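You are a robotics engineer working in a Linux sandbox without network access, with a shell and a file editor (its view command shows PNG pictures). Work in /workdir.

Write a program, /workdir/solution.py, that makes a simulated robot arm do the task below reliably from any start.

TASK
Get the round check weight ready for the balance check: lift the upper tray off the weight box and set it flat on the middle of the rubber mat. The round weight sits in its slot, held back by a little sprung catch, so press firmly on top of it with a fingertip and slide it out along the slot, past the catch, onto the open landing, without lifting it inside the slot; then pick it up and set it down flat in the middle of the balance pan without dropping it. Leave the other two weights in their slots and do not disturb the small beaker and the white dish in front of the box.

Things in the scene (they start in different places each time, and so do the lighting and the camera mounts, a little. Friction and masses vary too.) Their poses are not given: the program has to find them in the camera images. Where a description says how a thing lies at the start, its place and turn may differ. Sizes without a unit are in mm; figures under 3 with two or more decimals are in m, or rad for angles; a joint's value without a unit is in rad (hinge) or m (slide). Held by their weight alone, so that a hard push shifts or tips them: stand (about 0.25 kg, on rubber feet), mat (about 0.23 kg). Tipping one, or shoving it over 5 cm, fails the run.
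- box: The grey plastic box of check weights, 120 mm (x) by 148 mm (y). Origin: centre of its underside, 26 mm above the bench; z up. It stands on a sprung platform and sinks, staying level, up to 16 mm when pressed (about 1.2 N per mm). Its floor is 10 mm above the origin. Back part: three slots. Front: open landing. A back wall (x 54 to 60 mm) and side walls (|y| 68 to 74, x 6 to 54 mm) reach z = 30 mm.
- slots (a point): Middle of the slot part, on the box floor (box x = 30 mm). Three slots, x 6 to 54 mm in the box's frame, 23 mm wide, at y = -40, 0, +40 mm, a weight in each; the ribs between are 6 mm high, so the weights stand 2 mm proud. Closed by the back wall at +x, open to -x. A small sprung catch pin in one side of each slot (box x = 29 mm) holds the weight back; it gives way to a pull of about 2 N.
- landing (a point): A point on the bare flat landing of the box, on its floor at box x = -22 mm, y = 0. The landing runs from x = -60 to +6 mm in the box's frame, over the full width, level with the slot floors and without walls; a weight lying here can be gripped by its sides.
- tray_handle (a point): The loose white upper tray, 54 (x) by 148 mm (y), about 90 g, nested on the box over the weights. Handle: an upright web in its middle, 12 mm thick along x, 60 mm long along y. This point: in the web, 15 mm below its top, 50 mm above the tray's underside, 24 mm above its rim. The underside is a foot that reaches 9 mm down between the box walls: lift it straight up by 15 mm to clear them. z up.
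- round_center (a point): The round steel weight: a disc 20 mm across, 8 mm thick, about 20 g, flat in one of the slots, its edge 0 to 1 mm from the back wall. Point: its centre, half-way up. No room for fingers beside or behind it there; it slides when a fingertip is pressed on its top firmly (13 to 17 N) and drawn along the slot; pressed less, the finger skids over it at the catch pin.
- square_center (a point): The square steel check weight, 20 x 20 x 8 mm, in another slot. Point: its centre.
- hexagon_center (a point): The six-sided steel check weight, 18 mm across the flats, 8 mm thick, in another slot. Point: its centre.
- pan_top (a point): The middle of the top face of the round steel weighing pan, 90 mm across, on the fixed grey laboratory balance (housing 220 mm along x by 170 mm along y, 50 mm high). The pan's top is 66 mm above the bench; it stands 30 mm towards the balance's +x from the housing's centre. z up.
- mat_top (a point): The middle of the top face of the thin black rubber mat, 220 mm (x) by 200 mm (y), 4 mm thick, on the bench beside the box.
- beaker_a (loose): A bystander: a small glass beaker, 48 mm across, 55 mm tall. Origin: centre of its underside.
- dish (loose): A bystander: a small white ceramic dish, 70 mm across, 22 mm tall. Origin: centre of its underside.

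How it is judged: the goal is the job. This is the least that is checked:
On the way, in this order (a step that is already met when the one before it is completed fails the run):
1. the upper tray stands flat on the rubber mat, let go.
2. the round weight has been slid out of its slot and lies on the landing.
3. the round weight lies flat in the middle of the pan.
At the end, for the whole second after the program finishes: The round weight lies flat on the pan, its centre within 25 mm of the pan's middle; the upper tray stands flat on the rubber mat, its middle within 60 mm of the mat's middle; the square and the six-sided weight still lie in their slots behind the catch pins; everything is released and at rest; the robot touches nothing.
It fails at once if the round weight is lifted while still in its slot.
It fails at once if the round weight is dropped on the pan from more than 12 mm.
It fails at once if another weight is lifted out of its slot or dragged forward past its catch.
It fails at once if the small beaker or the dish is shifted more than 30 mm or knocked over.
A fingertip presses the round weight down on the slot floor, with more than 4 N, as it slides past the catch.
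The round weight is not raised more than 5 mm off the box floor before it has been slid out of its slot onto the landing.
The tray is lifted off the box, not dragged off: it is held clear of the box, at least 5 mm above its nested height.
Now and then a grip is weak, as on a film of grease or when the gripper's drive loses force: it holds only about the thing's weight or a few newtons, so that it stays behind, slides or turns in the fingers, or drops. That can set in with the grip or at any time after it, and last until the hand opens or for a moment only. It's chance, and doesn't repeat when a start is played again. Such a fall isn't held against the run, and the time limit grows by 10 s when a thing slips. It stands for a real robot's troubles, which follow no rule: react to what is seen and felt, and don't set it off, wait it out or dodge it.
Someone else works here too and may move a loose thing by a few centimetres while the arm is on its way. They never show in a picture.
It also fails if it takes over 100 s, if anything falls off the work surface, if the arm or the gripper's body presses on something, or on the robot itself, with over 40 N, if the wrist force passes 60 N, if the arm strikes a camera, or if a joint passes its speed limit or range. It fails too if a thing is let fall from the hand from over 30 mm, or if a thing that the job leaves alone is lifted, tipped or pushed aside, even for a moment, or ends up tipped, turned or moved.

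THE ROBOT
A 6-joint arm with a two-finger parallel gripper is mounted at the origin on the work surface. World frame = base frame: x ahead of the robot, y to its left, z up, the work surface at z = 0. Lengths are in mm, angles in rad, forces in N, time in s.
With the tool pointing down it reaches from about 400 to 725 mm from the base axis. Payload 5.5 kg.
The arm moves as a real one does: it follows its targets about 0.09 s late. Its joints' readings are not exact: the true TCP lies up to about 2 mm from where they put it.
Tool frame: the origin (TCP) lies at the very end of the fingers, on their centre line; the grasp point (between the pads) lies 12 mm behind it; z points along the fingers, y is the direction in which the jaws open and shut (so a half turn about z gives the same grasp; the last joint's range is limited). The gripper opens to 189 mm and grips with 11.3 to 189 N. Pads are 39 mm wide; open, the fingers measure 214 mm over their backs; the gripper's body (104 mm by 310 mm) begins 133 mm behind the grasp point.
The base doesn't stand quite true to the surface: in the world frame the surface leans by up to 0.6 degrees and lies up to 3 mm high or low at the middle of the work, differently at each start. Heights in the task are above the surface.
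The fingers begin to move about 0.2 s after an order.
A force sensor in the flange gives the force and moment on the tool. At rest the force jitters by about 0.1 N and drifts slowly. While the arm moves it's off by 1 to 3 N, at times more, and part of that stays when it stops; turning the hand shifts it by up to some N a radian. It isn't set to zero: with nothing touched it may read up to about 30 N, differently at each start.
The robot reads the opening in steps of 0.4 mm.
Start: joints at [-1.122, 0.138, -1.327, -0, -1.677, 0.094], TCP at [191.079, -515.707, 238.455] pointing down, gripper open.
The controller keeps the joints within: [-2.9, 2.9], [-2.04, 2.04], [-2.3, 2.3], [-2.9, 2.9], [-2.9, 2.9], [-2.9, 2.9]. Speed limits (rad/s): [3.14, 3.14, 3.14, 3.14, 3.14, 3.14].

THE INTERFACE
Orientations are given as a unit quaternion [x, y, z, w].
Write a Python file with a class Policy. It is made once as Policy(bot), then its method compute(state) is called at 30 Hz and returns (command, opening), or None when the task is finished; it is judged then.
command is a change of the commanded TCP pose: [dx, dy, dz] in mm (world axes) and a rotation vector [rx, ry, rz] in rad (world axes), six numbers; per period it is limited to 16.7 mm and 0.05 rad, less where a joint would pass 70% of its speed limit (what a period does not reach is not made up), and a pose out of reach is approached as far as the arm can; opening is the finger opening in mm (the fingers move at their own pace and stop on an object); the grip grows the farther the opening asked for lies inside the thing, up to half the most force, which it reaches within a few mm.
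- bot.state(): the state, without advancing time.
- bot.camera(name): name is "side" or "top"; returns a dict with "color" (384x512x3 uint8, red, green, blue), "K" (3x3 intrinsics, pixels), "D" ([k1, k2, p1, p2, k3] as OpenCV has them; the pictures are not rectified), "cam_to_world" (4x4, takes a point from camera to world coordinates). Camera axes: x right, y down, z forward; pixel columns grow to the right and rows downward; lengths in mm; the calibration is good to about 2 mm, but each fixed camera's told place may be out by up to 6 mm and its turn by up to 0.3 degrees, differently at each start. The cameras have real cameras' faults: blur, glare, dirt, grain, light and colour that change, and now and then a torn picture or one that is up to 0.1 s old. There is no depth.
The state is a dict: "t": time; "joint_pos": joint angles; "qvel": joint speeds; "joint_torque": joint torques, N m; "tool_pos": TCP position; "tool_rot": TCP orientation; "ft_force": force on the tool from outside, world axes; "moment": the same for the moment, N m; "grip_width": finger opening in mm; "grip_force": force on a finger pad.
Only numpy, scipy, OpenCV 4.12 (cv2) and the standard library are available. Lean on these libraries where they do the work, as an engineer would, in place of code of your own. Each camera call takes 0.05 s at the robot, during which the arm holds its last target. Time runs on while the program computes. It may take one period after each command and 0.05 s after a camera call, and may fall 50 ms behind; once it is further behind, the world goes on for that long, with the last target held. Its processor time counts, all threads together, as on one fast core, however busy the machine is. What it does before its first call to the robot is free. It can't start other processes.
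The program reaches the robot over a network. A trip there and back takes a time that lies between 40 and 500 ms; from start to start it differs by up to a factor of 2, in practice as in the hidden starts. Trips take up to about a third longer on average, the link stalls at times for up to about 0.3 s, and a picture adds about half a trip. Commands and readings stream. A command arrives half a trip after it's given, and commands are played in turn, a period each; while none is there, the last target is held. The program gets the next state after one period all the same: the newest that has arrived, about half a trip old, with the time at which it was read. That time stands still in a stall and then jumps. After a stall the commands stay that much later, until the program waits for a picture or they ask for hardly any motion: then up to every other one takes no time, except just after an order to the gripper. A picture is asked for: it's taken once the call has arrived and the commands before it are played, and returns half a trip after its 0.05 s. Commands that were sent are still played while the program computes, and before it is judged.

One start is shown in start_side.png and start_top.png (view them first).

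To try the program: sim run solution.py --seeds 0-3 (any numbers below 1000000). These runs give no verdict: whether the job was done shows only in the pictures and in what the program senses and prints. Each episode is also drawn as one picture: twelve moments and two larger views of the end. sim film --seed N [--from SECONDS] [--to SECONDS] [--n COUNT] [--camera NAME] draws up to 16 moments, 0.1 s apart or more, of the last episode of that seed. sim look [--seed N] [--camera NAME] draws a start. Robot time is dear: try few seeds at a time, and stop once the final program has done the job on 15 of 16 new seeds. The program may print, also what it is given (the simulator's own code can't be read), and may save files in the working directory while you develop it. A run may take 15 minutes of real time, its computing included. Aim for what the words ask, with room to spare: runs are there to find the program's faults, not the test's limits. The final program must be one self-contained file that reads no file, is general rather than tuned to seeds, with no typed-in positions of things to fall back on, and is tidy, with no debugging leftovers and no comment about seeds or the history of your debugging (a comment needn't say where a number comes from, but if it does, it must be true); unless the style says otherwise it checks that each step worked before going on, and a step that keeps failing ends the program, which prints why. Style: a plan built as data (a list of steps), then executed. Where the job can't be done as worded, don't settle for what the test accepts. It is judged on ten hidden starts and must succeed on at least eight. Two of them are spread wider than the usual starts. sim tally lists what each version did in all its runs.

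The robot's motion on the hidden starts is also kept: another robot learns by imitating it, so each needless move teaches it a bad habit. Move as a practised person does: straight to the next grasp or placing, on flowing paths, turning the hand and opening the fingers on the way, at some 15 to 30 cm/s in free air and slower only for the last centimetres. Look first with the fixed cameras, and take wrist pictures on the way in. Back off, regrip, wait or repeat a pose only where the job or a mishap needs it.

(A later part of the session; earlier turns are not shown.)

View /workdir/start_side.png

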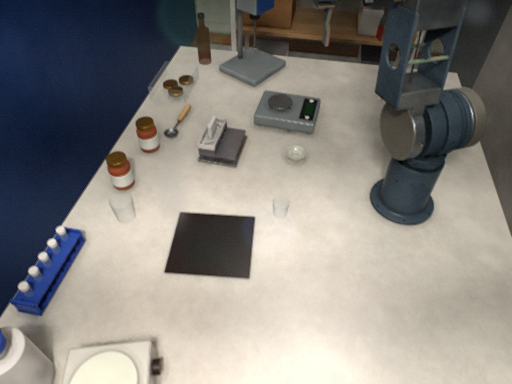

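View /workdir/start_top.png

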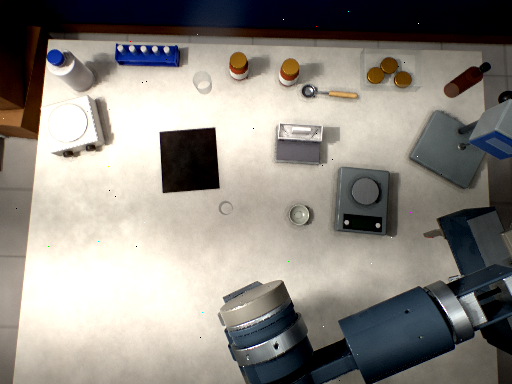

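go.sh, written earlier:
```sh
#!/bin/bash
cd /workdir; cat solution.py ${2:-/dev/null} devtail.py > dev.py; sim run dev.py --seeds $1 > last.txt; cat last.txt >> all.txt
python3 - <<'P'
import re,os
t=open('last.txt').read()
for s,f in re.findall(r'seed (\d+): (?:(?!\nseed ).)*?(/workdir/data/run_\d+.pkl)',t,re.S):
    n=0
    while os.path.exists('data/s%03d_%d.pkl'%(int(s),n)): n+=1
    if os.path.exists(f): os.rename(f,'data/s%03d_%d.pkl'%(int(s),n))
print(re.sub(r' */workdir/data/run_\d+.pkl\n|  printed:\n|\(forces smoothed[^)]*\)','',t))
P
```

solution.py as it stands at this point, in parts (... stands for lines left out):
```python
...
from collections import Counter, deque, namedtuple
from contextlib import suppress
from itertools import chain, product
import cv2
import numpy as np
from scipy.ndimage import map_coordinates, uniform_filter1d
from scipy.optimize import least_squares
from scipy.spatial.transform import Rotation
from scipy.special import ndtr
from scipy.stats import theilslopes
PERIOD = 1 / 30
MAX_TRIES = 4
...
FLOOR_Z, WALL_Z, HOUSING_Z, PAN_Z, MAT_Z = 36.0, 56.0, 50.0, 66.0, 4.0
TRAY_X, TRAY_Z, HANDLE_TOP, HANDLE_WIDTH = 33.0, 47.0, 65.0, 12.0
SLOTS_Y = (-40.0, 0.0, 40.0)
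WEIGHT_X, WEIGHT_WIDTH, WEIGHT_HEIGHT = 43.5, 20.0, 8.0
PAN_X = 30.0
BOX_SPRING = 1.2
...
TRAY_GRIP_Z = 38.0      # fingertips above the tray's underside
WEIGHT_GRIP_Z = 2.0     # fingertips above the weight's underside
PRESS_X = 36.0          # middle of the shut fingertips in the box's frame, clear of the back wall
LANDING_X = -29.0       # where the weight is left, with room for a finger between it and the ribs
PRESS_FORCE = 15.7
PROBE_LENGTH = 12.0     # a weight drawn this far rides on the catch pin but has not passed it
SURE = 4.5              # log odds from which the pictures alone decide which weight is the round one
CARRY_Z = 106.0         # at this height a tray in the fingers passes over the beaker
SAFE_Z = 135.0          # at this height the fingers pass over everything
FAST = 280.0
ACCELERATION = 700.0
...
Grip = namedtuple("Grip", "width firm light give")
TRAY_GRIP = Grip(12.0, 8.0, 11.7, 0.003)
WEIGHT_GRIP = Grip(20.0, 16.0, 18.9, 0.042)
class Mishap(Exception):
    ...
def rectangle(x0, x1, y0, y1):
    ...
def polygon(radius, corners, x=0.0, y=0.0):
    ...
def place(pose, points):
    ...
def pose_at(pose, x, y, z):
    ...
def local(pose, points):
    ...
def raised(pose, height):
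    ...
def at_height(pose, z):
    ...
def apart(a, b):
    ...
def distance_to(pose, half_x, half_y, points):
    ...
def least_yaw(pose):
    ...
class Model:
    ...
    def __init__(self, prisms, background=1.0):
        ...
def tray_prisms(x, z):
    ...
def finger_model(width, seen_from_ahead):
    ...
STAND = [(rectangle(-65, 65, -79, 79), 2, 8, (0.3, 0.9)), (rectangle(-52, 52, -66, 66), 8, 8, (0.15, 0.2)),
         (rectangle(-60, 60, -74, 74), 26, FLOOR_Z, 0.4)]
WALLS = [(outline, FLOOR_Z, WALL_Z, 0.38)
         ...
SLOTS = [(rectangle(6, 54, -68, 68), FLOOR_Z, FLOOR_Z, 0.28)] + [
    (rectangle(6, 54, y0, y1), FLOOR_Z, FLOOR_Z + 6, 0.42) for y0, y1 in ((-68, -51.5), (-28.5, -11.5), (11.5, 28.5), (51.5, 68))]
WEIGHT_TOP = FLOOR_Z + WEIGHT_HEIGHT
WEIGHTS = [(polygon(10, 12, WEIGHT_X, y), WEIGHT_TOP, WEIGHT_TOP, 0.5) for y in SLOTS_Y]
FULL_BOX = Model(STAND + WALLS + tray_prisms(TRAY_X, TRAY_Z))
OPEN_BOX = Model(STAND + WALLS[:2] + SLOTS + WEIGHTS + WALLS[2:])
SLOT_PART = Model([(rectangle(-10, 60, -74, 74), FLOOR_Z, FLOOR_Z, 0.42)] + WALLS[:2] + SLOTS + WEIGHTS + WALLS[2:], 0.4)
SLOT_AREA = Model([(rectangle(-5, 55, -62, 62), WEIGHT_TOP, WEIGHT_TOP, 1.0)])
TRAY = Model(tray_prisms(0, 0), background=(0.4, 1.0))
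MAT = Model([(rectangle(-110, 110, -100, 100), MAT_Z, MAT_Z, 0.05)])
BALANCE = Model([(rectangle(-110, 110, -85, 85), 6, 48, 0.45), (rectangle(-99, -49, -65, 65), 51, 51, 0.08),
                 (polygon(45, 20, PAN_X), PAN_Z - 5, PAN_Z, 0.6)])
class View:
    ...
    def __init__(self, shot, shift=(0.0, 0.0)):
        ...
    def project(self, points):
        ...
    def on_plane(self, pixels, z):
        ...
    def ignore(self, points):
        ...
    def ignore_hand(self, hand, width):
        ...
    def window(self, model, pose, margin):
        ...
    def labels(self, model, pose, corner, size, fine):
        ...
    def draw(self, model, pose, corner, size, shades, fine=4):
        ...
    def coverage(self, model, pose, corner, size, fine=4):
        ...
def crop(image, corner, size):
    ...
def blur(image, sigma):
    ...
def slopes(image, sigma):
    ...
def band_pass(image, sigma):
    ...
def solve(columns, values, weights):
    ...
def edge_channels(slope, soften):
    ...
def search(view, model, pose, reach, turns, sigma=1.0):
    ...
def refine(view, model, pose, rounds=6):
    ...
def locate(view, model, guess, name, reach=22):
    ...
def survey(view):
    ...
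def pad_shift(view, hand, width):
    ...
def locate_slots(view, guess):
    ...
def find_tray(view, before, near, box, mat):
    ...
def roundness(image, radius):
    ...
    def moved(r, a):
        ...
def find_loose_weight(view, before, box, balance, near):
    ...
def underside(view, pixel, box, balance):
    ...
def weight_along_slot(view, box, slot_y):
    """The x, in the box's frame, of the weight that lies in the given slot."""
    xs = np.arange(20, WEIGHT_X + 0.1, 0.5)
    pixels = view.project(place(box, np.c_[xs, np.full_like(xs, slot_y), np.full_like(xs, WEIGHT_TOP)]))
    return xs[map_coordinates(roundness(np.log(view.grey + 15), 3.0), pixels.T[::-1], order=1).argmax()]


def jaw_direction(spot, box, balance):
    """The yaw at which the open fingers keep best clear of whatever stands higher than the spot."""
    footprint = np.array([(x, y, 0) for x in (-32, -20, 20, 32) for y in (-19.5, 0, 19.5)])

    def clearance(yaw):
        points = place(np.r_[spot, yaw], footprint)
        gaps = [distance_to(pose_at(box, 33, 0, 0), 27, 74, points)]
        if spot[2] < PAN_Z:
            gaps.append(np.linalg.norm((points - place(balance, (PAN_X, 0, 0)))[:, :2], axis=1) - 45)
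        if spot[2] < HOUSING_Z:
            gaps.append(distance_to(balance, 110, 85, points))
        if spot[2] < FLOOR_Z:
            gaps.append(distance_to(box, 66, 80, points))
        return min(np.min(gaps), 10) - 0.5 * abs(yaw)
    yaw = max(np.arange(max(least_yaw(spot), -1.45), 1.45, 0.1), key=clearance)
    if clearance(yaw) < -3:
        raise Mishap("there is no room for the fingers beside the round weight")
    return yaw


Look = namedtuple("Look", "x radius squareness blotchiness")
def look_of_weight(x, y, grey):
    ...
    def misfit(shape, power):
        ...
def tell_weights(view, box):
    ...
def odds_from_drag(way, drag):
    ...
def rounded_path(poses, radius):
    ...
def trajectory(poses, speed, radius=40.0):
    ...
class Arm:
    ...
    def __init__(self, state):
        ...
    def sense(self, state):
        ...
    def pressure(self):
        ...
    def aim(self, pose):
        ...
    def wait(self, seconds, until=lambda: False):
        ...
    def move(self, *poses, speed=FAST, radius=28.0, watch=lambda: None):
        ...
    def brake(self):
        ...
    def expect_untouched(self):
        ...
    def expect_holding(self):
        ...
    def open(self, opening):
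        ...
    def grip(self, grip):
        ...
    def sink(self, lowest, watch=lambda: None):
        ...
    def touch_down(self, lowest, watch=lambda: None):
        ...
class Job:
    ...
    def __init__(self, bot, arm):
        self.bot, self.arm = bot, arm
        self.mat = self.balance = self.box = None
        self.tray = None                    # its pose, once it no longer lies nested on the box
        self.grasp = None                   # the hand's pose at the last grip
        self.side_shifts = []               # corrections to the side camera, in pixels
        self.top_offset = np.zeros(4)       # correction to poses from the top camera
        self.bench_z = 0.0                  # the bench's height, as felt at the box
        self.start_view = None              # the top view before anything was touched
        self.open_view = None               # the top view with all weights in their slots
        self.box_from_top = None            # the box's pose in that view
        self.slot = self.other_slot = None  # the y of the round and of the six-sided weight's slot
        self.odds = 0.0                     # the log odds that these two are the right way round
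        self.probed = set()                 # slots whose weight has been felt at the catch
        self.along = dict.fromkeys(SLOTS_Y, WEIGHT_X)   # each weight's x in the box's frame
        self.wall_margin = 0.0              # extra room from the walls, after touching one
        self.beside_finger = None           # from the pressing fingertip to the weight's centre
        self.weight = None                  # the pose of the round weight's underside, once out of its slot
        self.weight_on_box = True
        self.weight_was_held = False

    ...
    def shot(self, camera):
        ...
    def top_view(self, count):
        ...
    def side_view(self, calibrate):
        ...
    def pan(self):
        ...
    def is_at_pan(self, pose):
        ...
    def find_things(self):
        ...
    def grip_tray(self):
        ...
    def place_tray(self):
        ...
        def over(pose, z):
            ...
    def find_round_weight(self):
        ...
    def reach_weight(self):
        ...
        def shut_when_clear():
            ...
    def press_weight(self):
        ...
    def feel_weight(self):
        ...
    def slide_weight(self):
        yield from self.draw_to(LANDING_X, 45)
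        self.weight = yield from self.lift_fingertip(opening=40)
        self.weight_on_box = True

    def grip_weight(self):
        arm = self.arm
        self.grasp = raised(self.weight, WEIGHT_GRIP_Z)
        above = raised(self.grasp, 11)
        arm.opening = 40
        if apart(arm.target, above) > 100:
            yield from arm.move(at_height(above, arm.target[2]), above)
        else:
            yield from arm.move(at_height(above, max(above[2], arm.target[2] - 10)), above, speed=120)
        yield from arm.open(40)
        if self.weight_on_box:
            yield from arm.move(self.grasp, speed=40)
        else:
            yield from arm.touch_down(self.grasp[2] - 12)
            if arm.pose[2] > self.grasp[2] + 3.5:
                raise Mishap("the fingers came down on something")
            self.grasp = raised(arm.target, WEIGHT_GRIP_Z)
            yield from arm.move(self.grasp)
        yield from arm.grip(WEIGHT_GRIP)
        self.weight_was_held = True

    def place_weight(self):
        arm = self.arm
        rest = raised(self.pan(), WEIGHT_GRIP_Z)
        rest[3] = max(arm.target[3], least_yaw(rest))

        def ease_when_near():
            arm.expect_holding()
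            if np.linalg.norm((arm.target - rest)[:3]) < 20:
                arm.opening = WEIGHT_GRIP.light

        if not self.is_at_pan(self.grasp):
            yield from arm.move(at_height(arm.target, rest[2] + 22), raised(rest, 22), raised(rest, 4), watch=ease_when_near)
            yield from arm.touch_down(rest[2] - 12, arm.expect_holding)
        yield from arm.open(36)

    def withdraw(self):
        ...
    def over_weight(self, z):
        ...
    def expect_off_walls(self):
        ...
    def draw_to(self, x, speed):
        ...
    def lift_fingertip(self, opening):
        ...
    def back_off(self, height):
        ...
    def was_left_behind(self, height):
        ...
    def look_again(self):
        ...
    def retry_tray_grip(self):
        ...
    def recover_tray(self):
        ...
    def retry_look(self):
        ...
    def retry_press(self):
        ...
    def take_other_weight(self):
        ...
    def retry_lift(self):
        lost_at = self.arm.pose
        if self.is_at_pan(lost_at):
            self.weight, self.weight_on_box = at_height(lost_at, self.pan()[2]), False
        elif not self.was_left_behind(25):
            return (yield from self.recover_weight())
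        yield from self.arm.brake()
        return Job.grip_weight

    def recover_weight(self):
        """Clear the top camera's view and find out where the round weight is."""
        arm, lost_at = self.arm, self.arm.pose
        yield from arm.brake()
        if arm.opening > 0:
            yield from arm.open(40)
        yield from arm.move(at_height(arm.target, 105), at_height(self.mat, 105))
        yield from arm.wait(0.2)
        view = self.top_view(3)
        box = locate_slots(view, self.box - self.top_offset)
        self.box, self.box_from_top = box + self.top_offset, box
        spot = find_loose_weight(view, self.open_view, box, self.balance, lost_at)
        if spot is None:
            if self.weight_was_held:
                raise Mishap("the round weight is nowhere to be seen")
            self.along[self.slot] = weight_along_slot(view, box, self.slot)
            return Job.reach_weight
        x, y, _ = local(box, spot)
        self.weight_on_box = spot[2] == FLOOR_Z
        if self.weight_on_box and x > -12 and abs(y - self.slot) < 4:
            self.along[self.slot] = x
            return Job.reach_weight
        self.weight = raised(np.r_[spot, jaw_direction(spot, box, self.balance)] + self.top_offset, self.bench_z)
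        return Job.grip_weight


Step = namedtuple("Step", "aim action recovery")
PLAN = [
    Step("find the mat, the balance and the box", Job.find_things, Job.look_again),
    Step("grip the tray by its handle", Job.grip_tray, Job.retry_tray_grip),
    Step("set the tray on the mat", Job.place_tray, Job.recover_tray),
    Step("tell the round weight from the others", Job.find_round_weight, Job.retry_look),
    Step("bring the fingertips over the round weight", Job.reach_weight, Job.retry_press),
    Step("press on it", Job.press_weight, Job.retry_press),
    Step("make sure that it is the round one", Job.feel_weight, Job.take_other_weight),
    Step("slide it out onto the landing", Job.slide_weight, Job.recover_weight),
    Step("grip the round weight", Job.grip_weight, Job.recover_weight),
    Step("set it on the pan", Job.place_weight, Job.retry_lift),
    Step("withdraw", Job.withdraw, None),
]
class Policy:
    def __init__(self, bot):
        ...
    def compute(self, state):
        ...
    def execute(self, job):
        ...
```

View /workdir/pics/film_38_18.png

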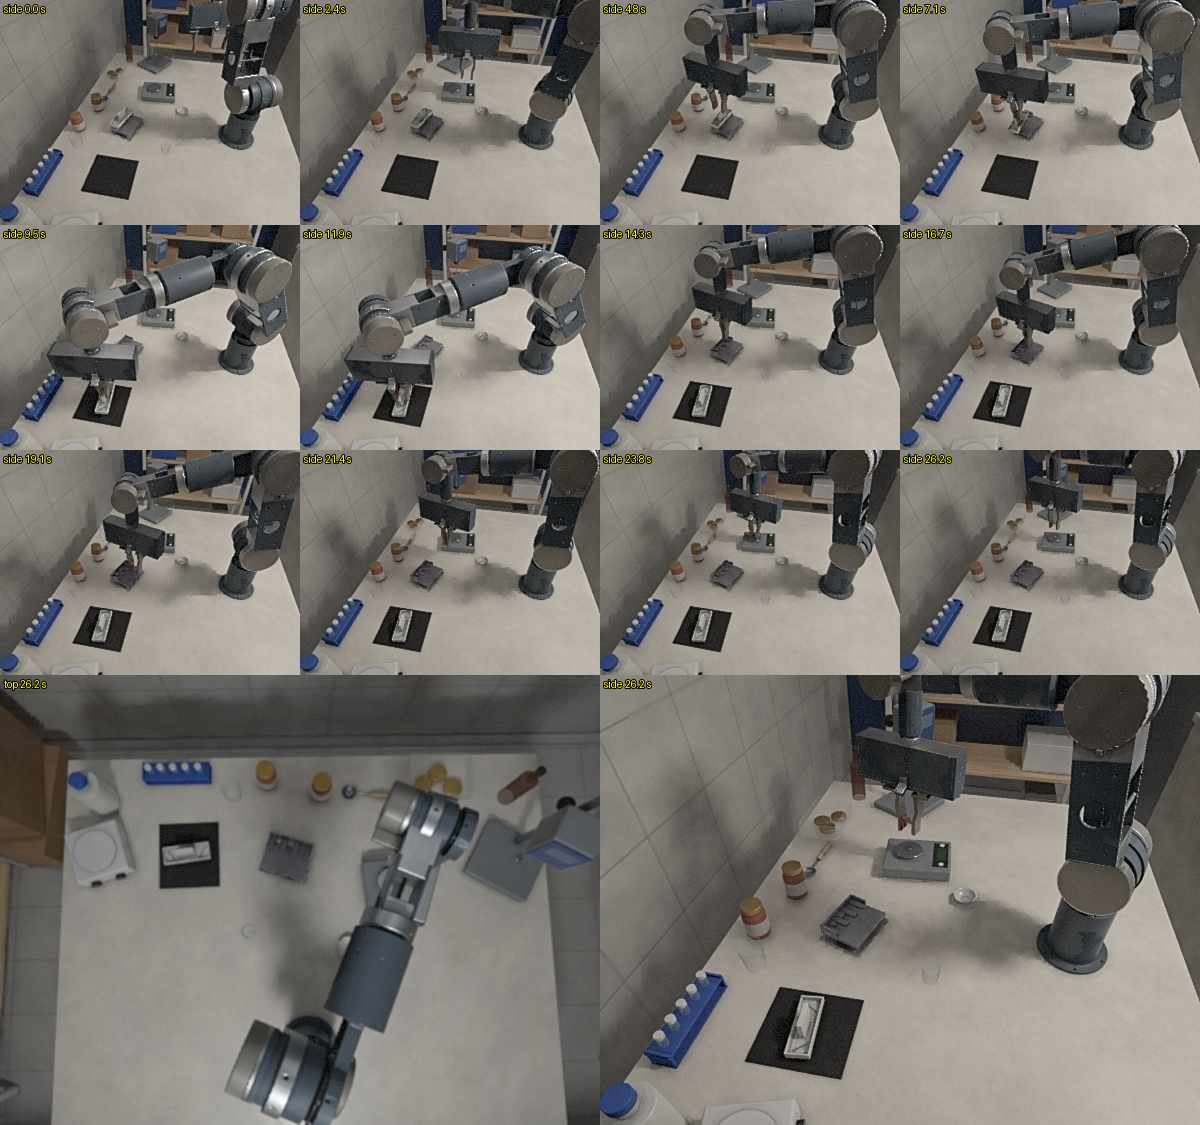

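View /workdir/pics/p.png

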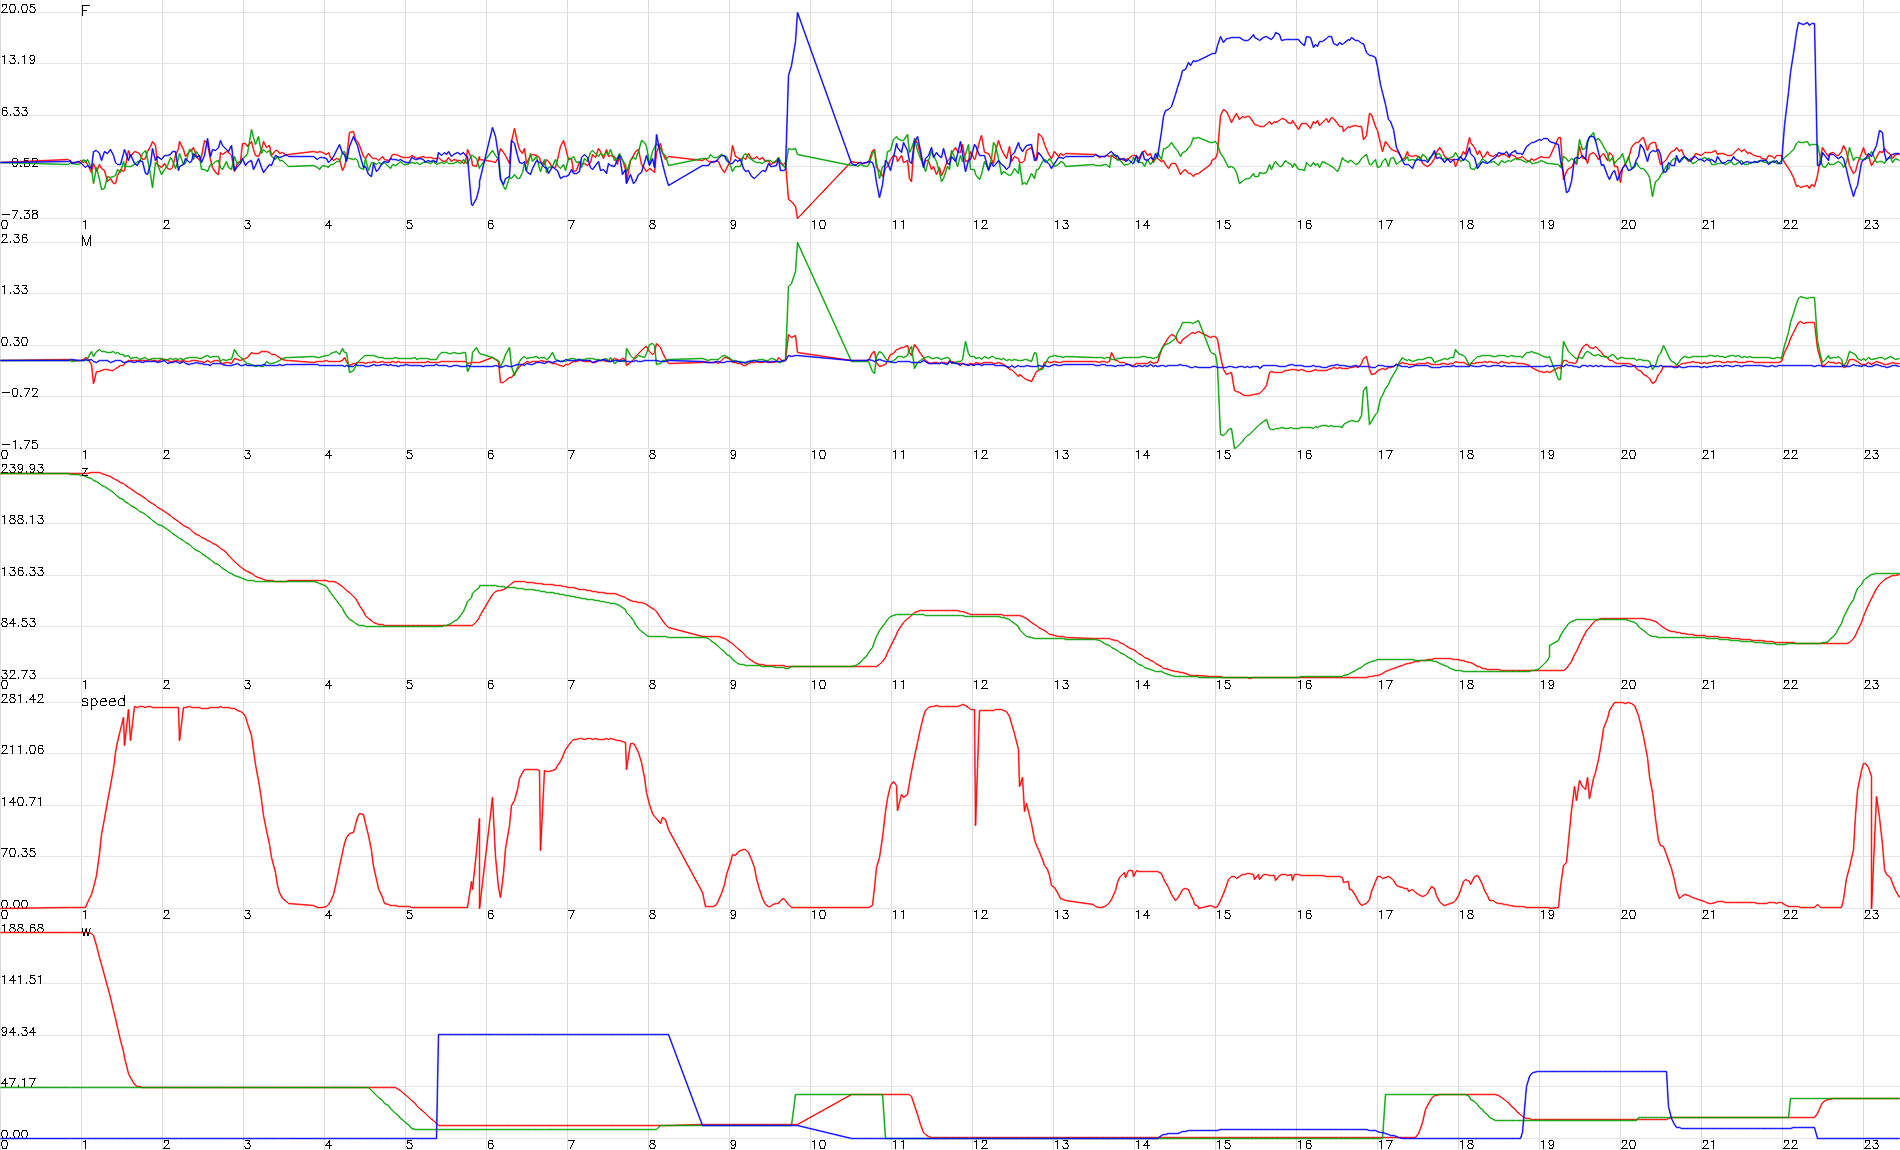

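```bash
cd /workdir && (echo "FT,FW=0.45,0.3"; cat inject.py) > i1.py; (echo "FT,FW=0.7,0.62"; cat inject.py) > i2.py; ./go.sh 17 i1.py; ./go.sh 19 i2.py
```

```text
seed 17: ran (40.78 s, 1.27 s of it while the program computed)
  peaks : {'wrist_N': 17.4, 'joint_speed': 0.26}
      5.2 grip_tray box [470.83 -98.42  -0.    -0.11] tray None w 11.7 sq 94
    Could not set the tray on the mat: it slipped from the fingers.
      8.9 grip_tray box [468.3  -98.2   -0.    -0.11] tray None w 11.7 sq 94
    INJECT place_tray [453.69  66.82 118.22   0.27]
    Could not set the tray on the mat: it slipped from the fingers.
      22.2 grip_tray box [468.3  -98.2   -0.    -0.11] tray [427.46 112.6    0.     0.2 ] w 11.7 sq 94
      25.4 place_tray d z   2 . 6   s q   1 1
      26.0 find_round_weight -40.0 40.0 9.0 [ 5.65 -4.39 -0.   -0.01]
      28.9 reach_weight [470.59 -96.46  -0.    -0.1 ] off [ 7.94 -2.65  0.    0.  ]
      30.4 press_weight bench 1.5 p 13.3
      30.4 feel_weight 9.0
      34.5 grip_weight width 20.2 weight [ 433.42 -132.48   37.55   -0.1 ]
    INJECT place_weight [ 449.7  -193.25   91.55   -0.1 ]
    Could not set it on the pan: it slipped from the fingers.
    Giving up: there is no room for the fingers beside the round weight.
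seed 17 drawn, picture: /workdir/pics/film_39_17.png
1 run

seed 19: ran (14.23 s, 1.02 s of it while the program computed)
  peaks : {'wrist_N': 7.38, 'joint_speed': 0.28}
      6.4 grip_tray box [540.84  88.2   -0.    -0.33] tray None w 11.7 sq 94
    INJECT place_tray [ 540.1  -162.61  113.13   -0.13]
    Could not set the tray on the mat: it slipped from the fingers.
    Giving up: the tray is not to be seen (match 0.16).
seed 19 drawn, picture: /workdir/pics/film_40_19.png
1 run
```

View /workdir/pics/film_39_17.png

View /workdir/pics/film_40_19.png

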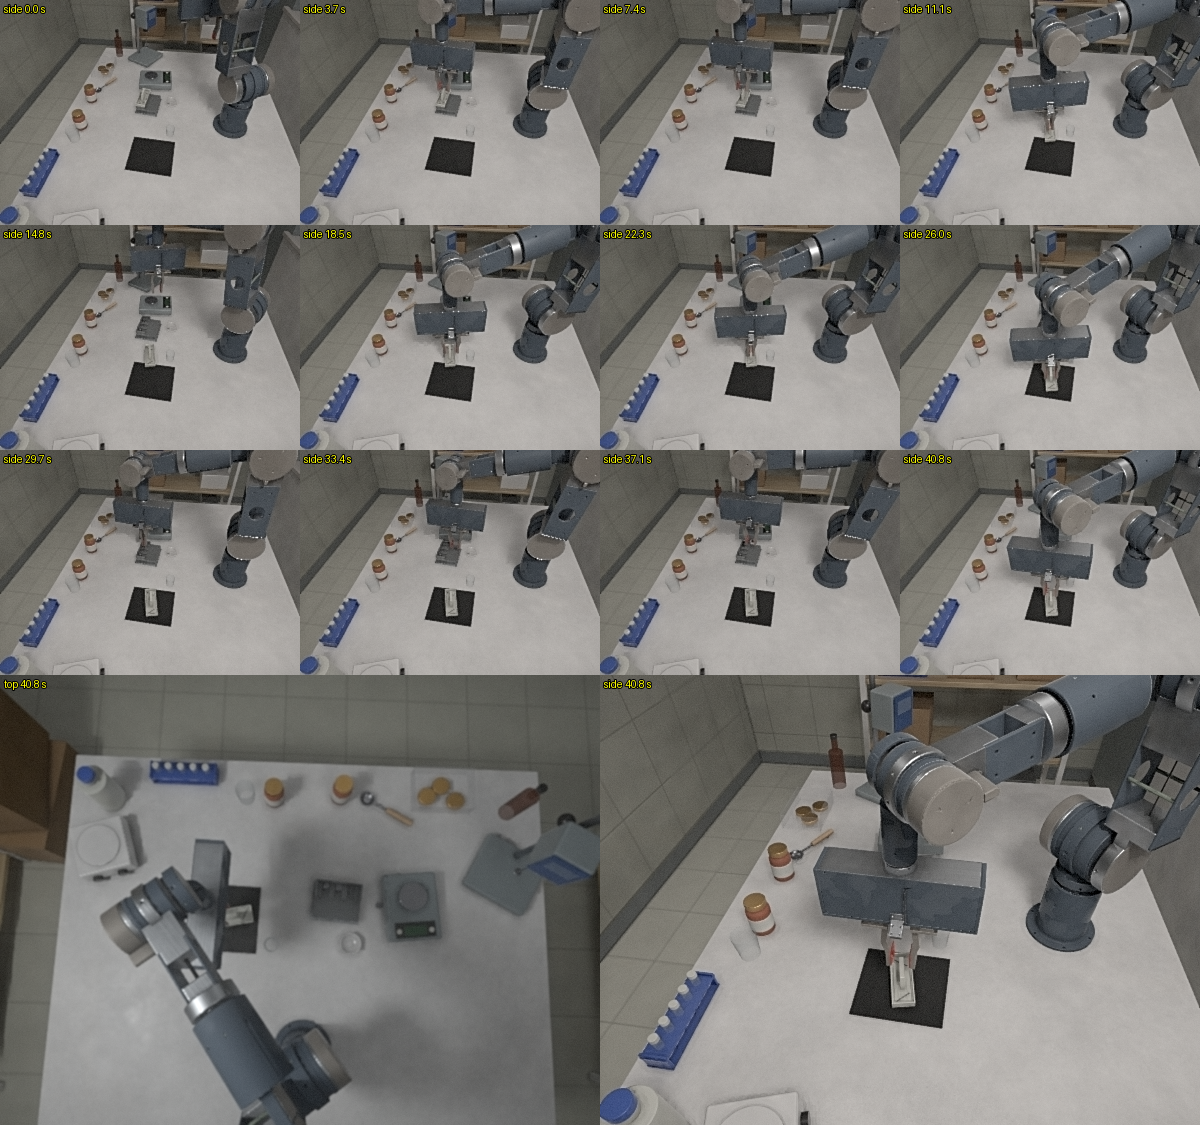

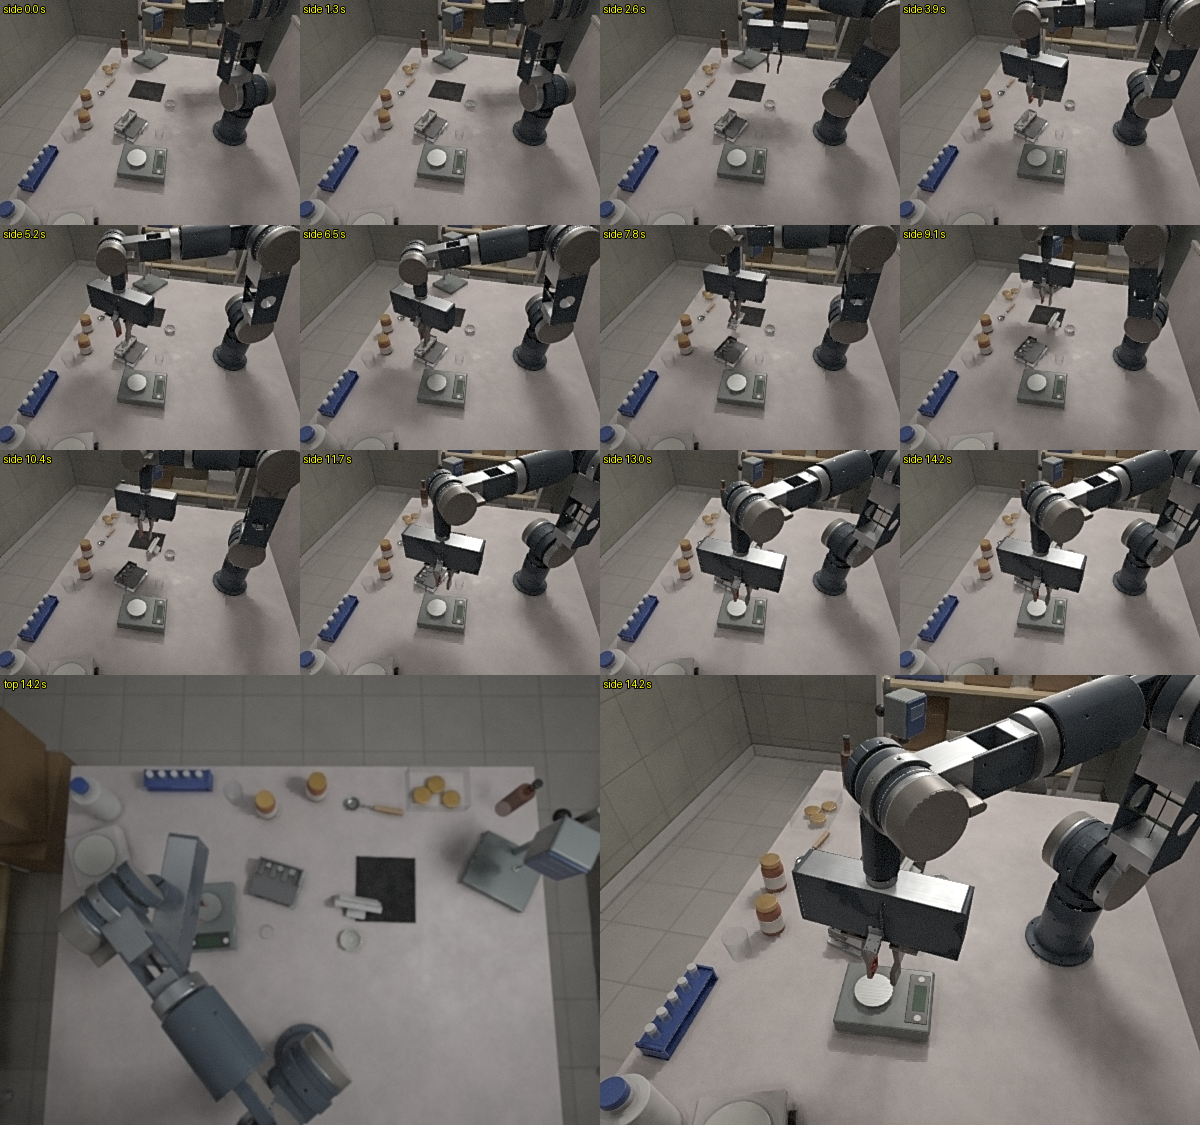

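```bash
cd /workdir && python3 - <<'E'
s=open('solution.py').read()
def rep(a,b):
    global s
    assert s.count(a)==1,a
    s=s.replace(a,b)
rep('''def jaw_direction(spot, box, balance):
    """The yaw at which the open fingers keep best clear of whatever stands higher than the spot."""''',
'''def clear_grasp(spot, box, balance):
    """The yaw, and the shift along the pads, at which the open fingers keep best clear of what stands by the spot."""''')
rep('''    def clearance(yaw):
        points = place(np.r_[spot, yaw], footprint)
''','''    def clearance(grasp):
        yaw, aside = grasp
        points = place(np.r_[spot, yaw], footprint + [0, aside, 0])
''')
rep('''        return min(np.min(gaps), 10) - 0.5 * abs(yaw)
    yaw = max(np.arange(max(least_yaw(spot), -1.45), 1.45, 0.1), key=clearance)
    if clearance(yaw) < -3:
        raise Mishap("there is no room for the fingers beside the round weight")
    return yaw
''','''        return min(np.min(gaps), 7) - 0.5 * abs(yaw) - 0.1 * abs(aside)

    yaws = np.arange(max(least_yaw(spot), -1.45), 1.45, 0.08)
    grasp = max(product(yaws, (-14, -7, 0, 7, 14)), key=clearance)
    if clearance(grasp) < -5:
        raise Mishap("there is no room for the fingers beside the round weight")
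    return grasp
''')
rep('''        self.weight = raised(np.r_[spot, jaw_direction(spot, box, self.balance)] + self.top_offset, self.bench_z)
''','''        yaw, self.aside = clear_grasp(spot, box, self.balance)
        self.weight = raised(np.r_[spot, yaw] + self.top_offset, self.bench_z)
''')
rep("self.grasp = raised(self.weight, WEIGHT_GRIP_Z)","self.grasp = pose_at(self.weight, 0, self.aside, WEIGHT_GRIP_Z)")
rep('''        rest = raised(self.pan(), WEIGHT_GRIP_Z)
        rest[3] = max(arm.target[3], least_yaw(rest))
''','''        pan = self.pan()
        rest = pose_at(np.r_[pan[:3], max(arm.target[3], least_yaw(pan))], 0, self.aside, WEIGHT_GRIP_Z)
''')
rep("if not self.is_at_pan(self.grasp):","if not self.is_at_pan(self.weight):")
rep("""        self.weight_on_box = True
        self.weight_was_held""","""        self.aside = 0.0                    # from the weight to the middle of the pads that grip it
        self.weight_on_box = True
        self.weight_was_held""")
rep("""        self.weight_on_box = True

""","""        self.weight_on_box, self.aside = True, 0.0

""")
rep("        lost_at = self.arm.pose\n        if self.is_at_pan(lost_at):","        lost_at = pose_at(self.arm.pose, 0, -self.aside, 0)\n        if self.is_at_pan(lost_at):")
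open('solution.py','w').write(s)
E
(echo "FT,FW=0,0.3"; cat inject.py) > i1.py; (echo "FT,FW=0,0.62"; cat inject.py) > i2.py; ./go.sh 17 i1.py; ./go.sh 19 i2.py
```

```text
seed 17: stopped at 61.96 s: the force at the wrist passed 60 N (61.96 s, 1.79 s of it while the program computed)
  peaks : {'wrist_N': 61.59, 'joint_speed': 0.26}
      5.4 grip_tray box [470.72 -97.63  -0.    -0.11] tray None w 11.7 sq 94
      9.6 place_tray d z   2 . 6   s q   1 2
      10.3 find_round_weight -40.0 40.0 8.7 [ 7.98 -3.82 -0.   -0.01]
      13.2 reach_weight [471.41 -95.64  -0.    -0.1 ] off [ 8.67 -1.83  0.    0.  ]
      14.4 press_weight bench 1.8 p 13.3
      14.4 feel_weight 8.7
      18.6 grip_weight width 19.8 weight [ 434.23 -131.68   37.78   -0.1 ]
    INJECT place_weight [ 450.49 -192.43   91.78   -0.1 ]
    Could not set it on the pan: it slipped from the fingers.
    Could not grip the round weight: the fingers met 21.7 mm where 20 mm were expected.
    Could not grip the round weight: the fingers met 21.7 mm where 20 mm were expected.
    Could not grip the round weight: the fingers came down on something.
      58.0 grip_weight width 21.6 weight [ 445.79 -219.59    1.78   -0.01]
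      61.9 place_weight dz -4.7
seed 17 drawn, picture: /workdir/pics/film_41_17.png
1 run

seed 19: ran (50.67 s, 1.85 s of it while the program computed)
  peaks : {'wrist_N': 21.66, 'joint_speed': 0.28}
      6.3 grip_tray box [540.51  88.49  -0.    -0.33] tray None w 11.7 sq 94
      11.1 place_tray d z   - 1 . 9   s q   1 2
      11.8 find_round_weight 0.0 40.0 8.4 [-4.34 -5.41 -0.   -0.01]
      14.5 reach_weight [539.54  90.83  -0.    -0.32] off [-5.31 -3.07  0.    0.  ]
      16.2 press_weight bench 2.7 p 13.4
      16.2 feel_weight 8.4
      20.3 grip_weight width 19.7 weight [507.81  98.3   38.68  -0.32]
    INJECT place_weight [472.26 231.2   92.68  -0.32]
    Could not set it on the pan: it slipped from the fingers.
    Could not grip the round weight: the fingers came down on something.
    Could not grip the round weight: the fingers came down on something.
    Could not grip the round weight: the fingers came down on something.
    Could not grip the round weight: the fingers came down on something.
    Giving up: this step failed 4 times.
seed 19 drawn, picture: /workdir/pics/film_42_19.png
1 run
```

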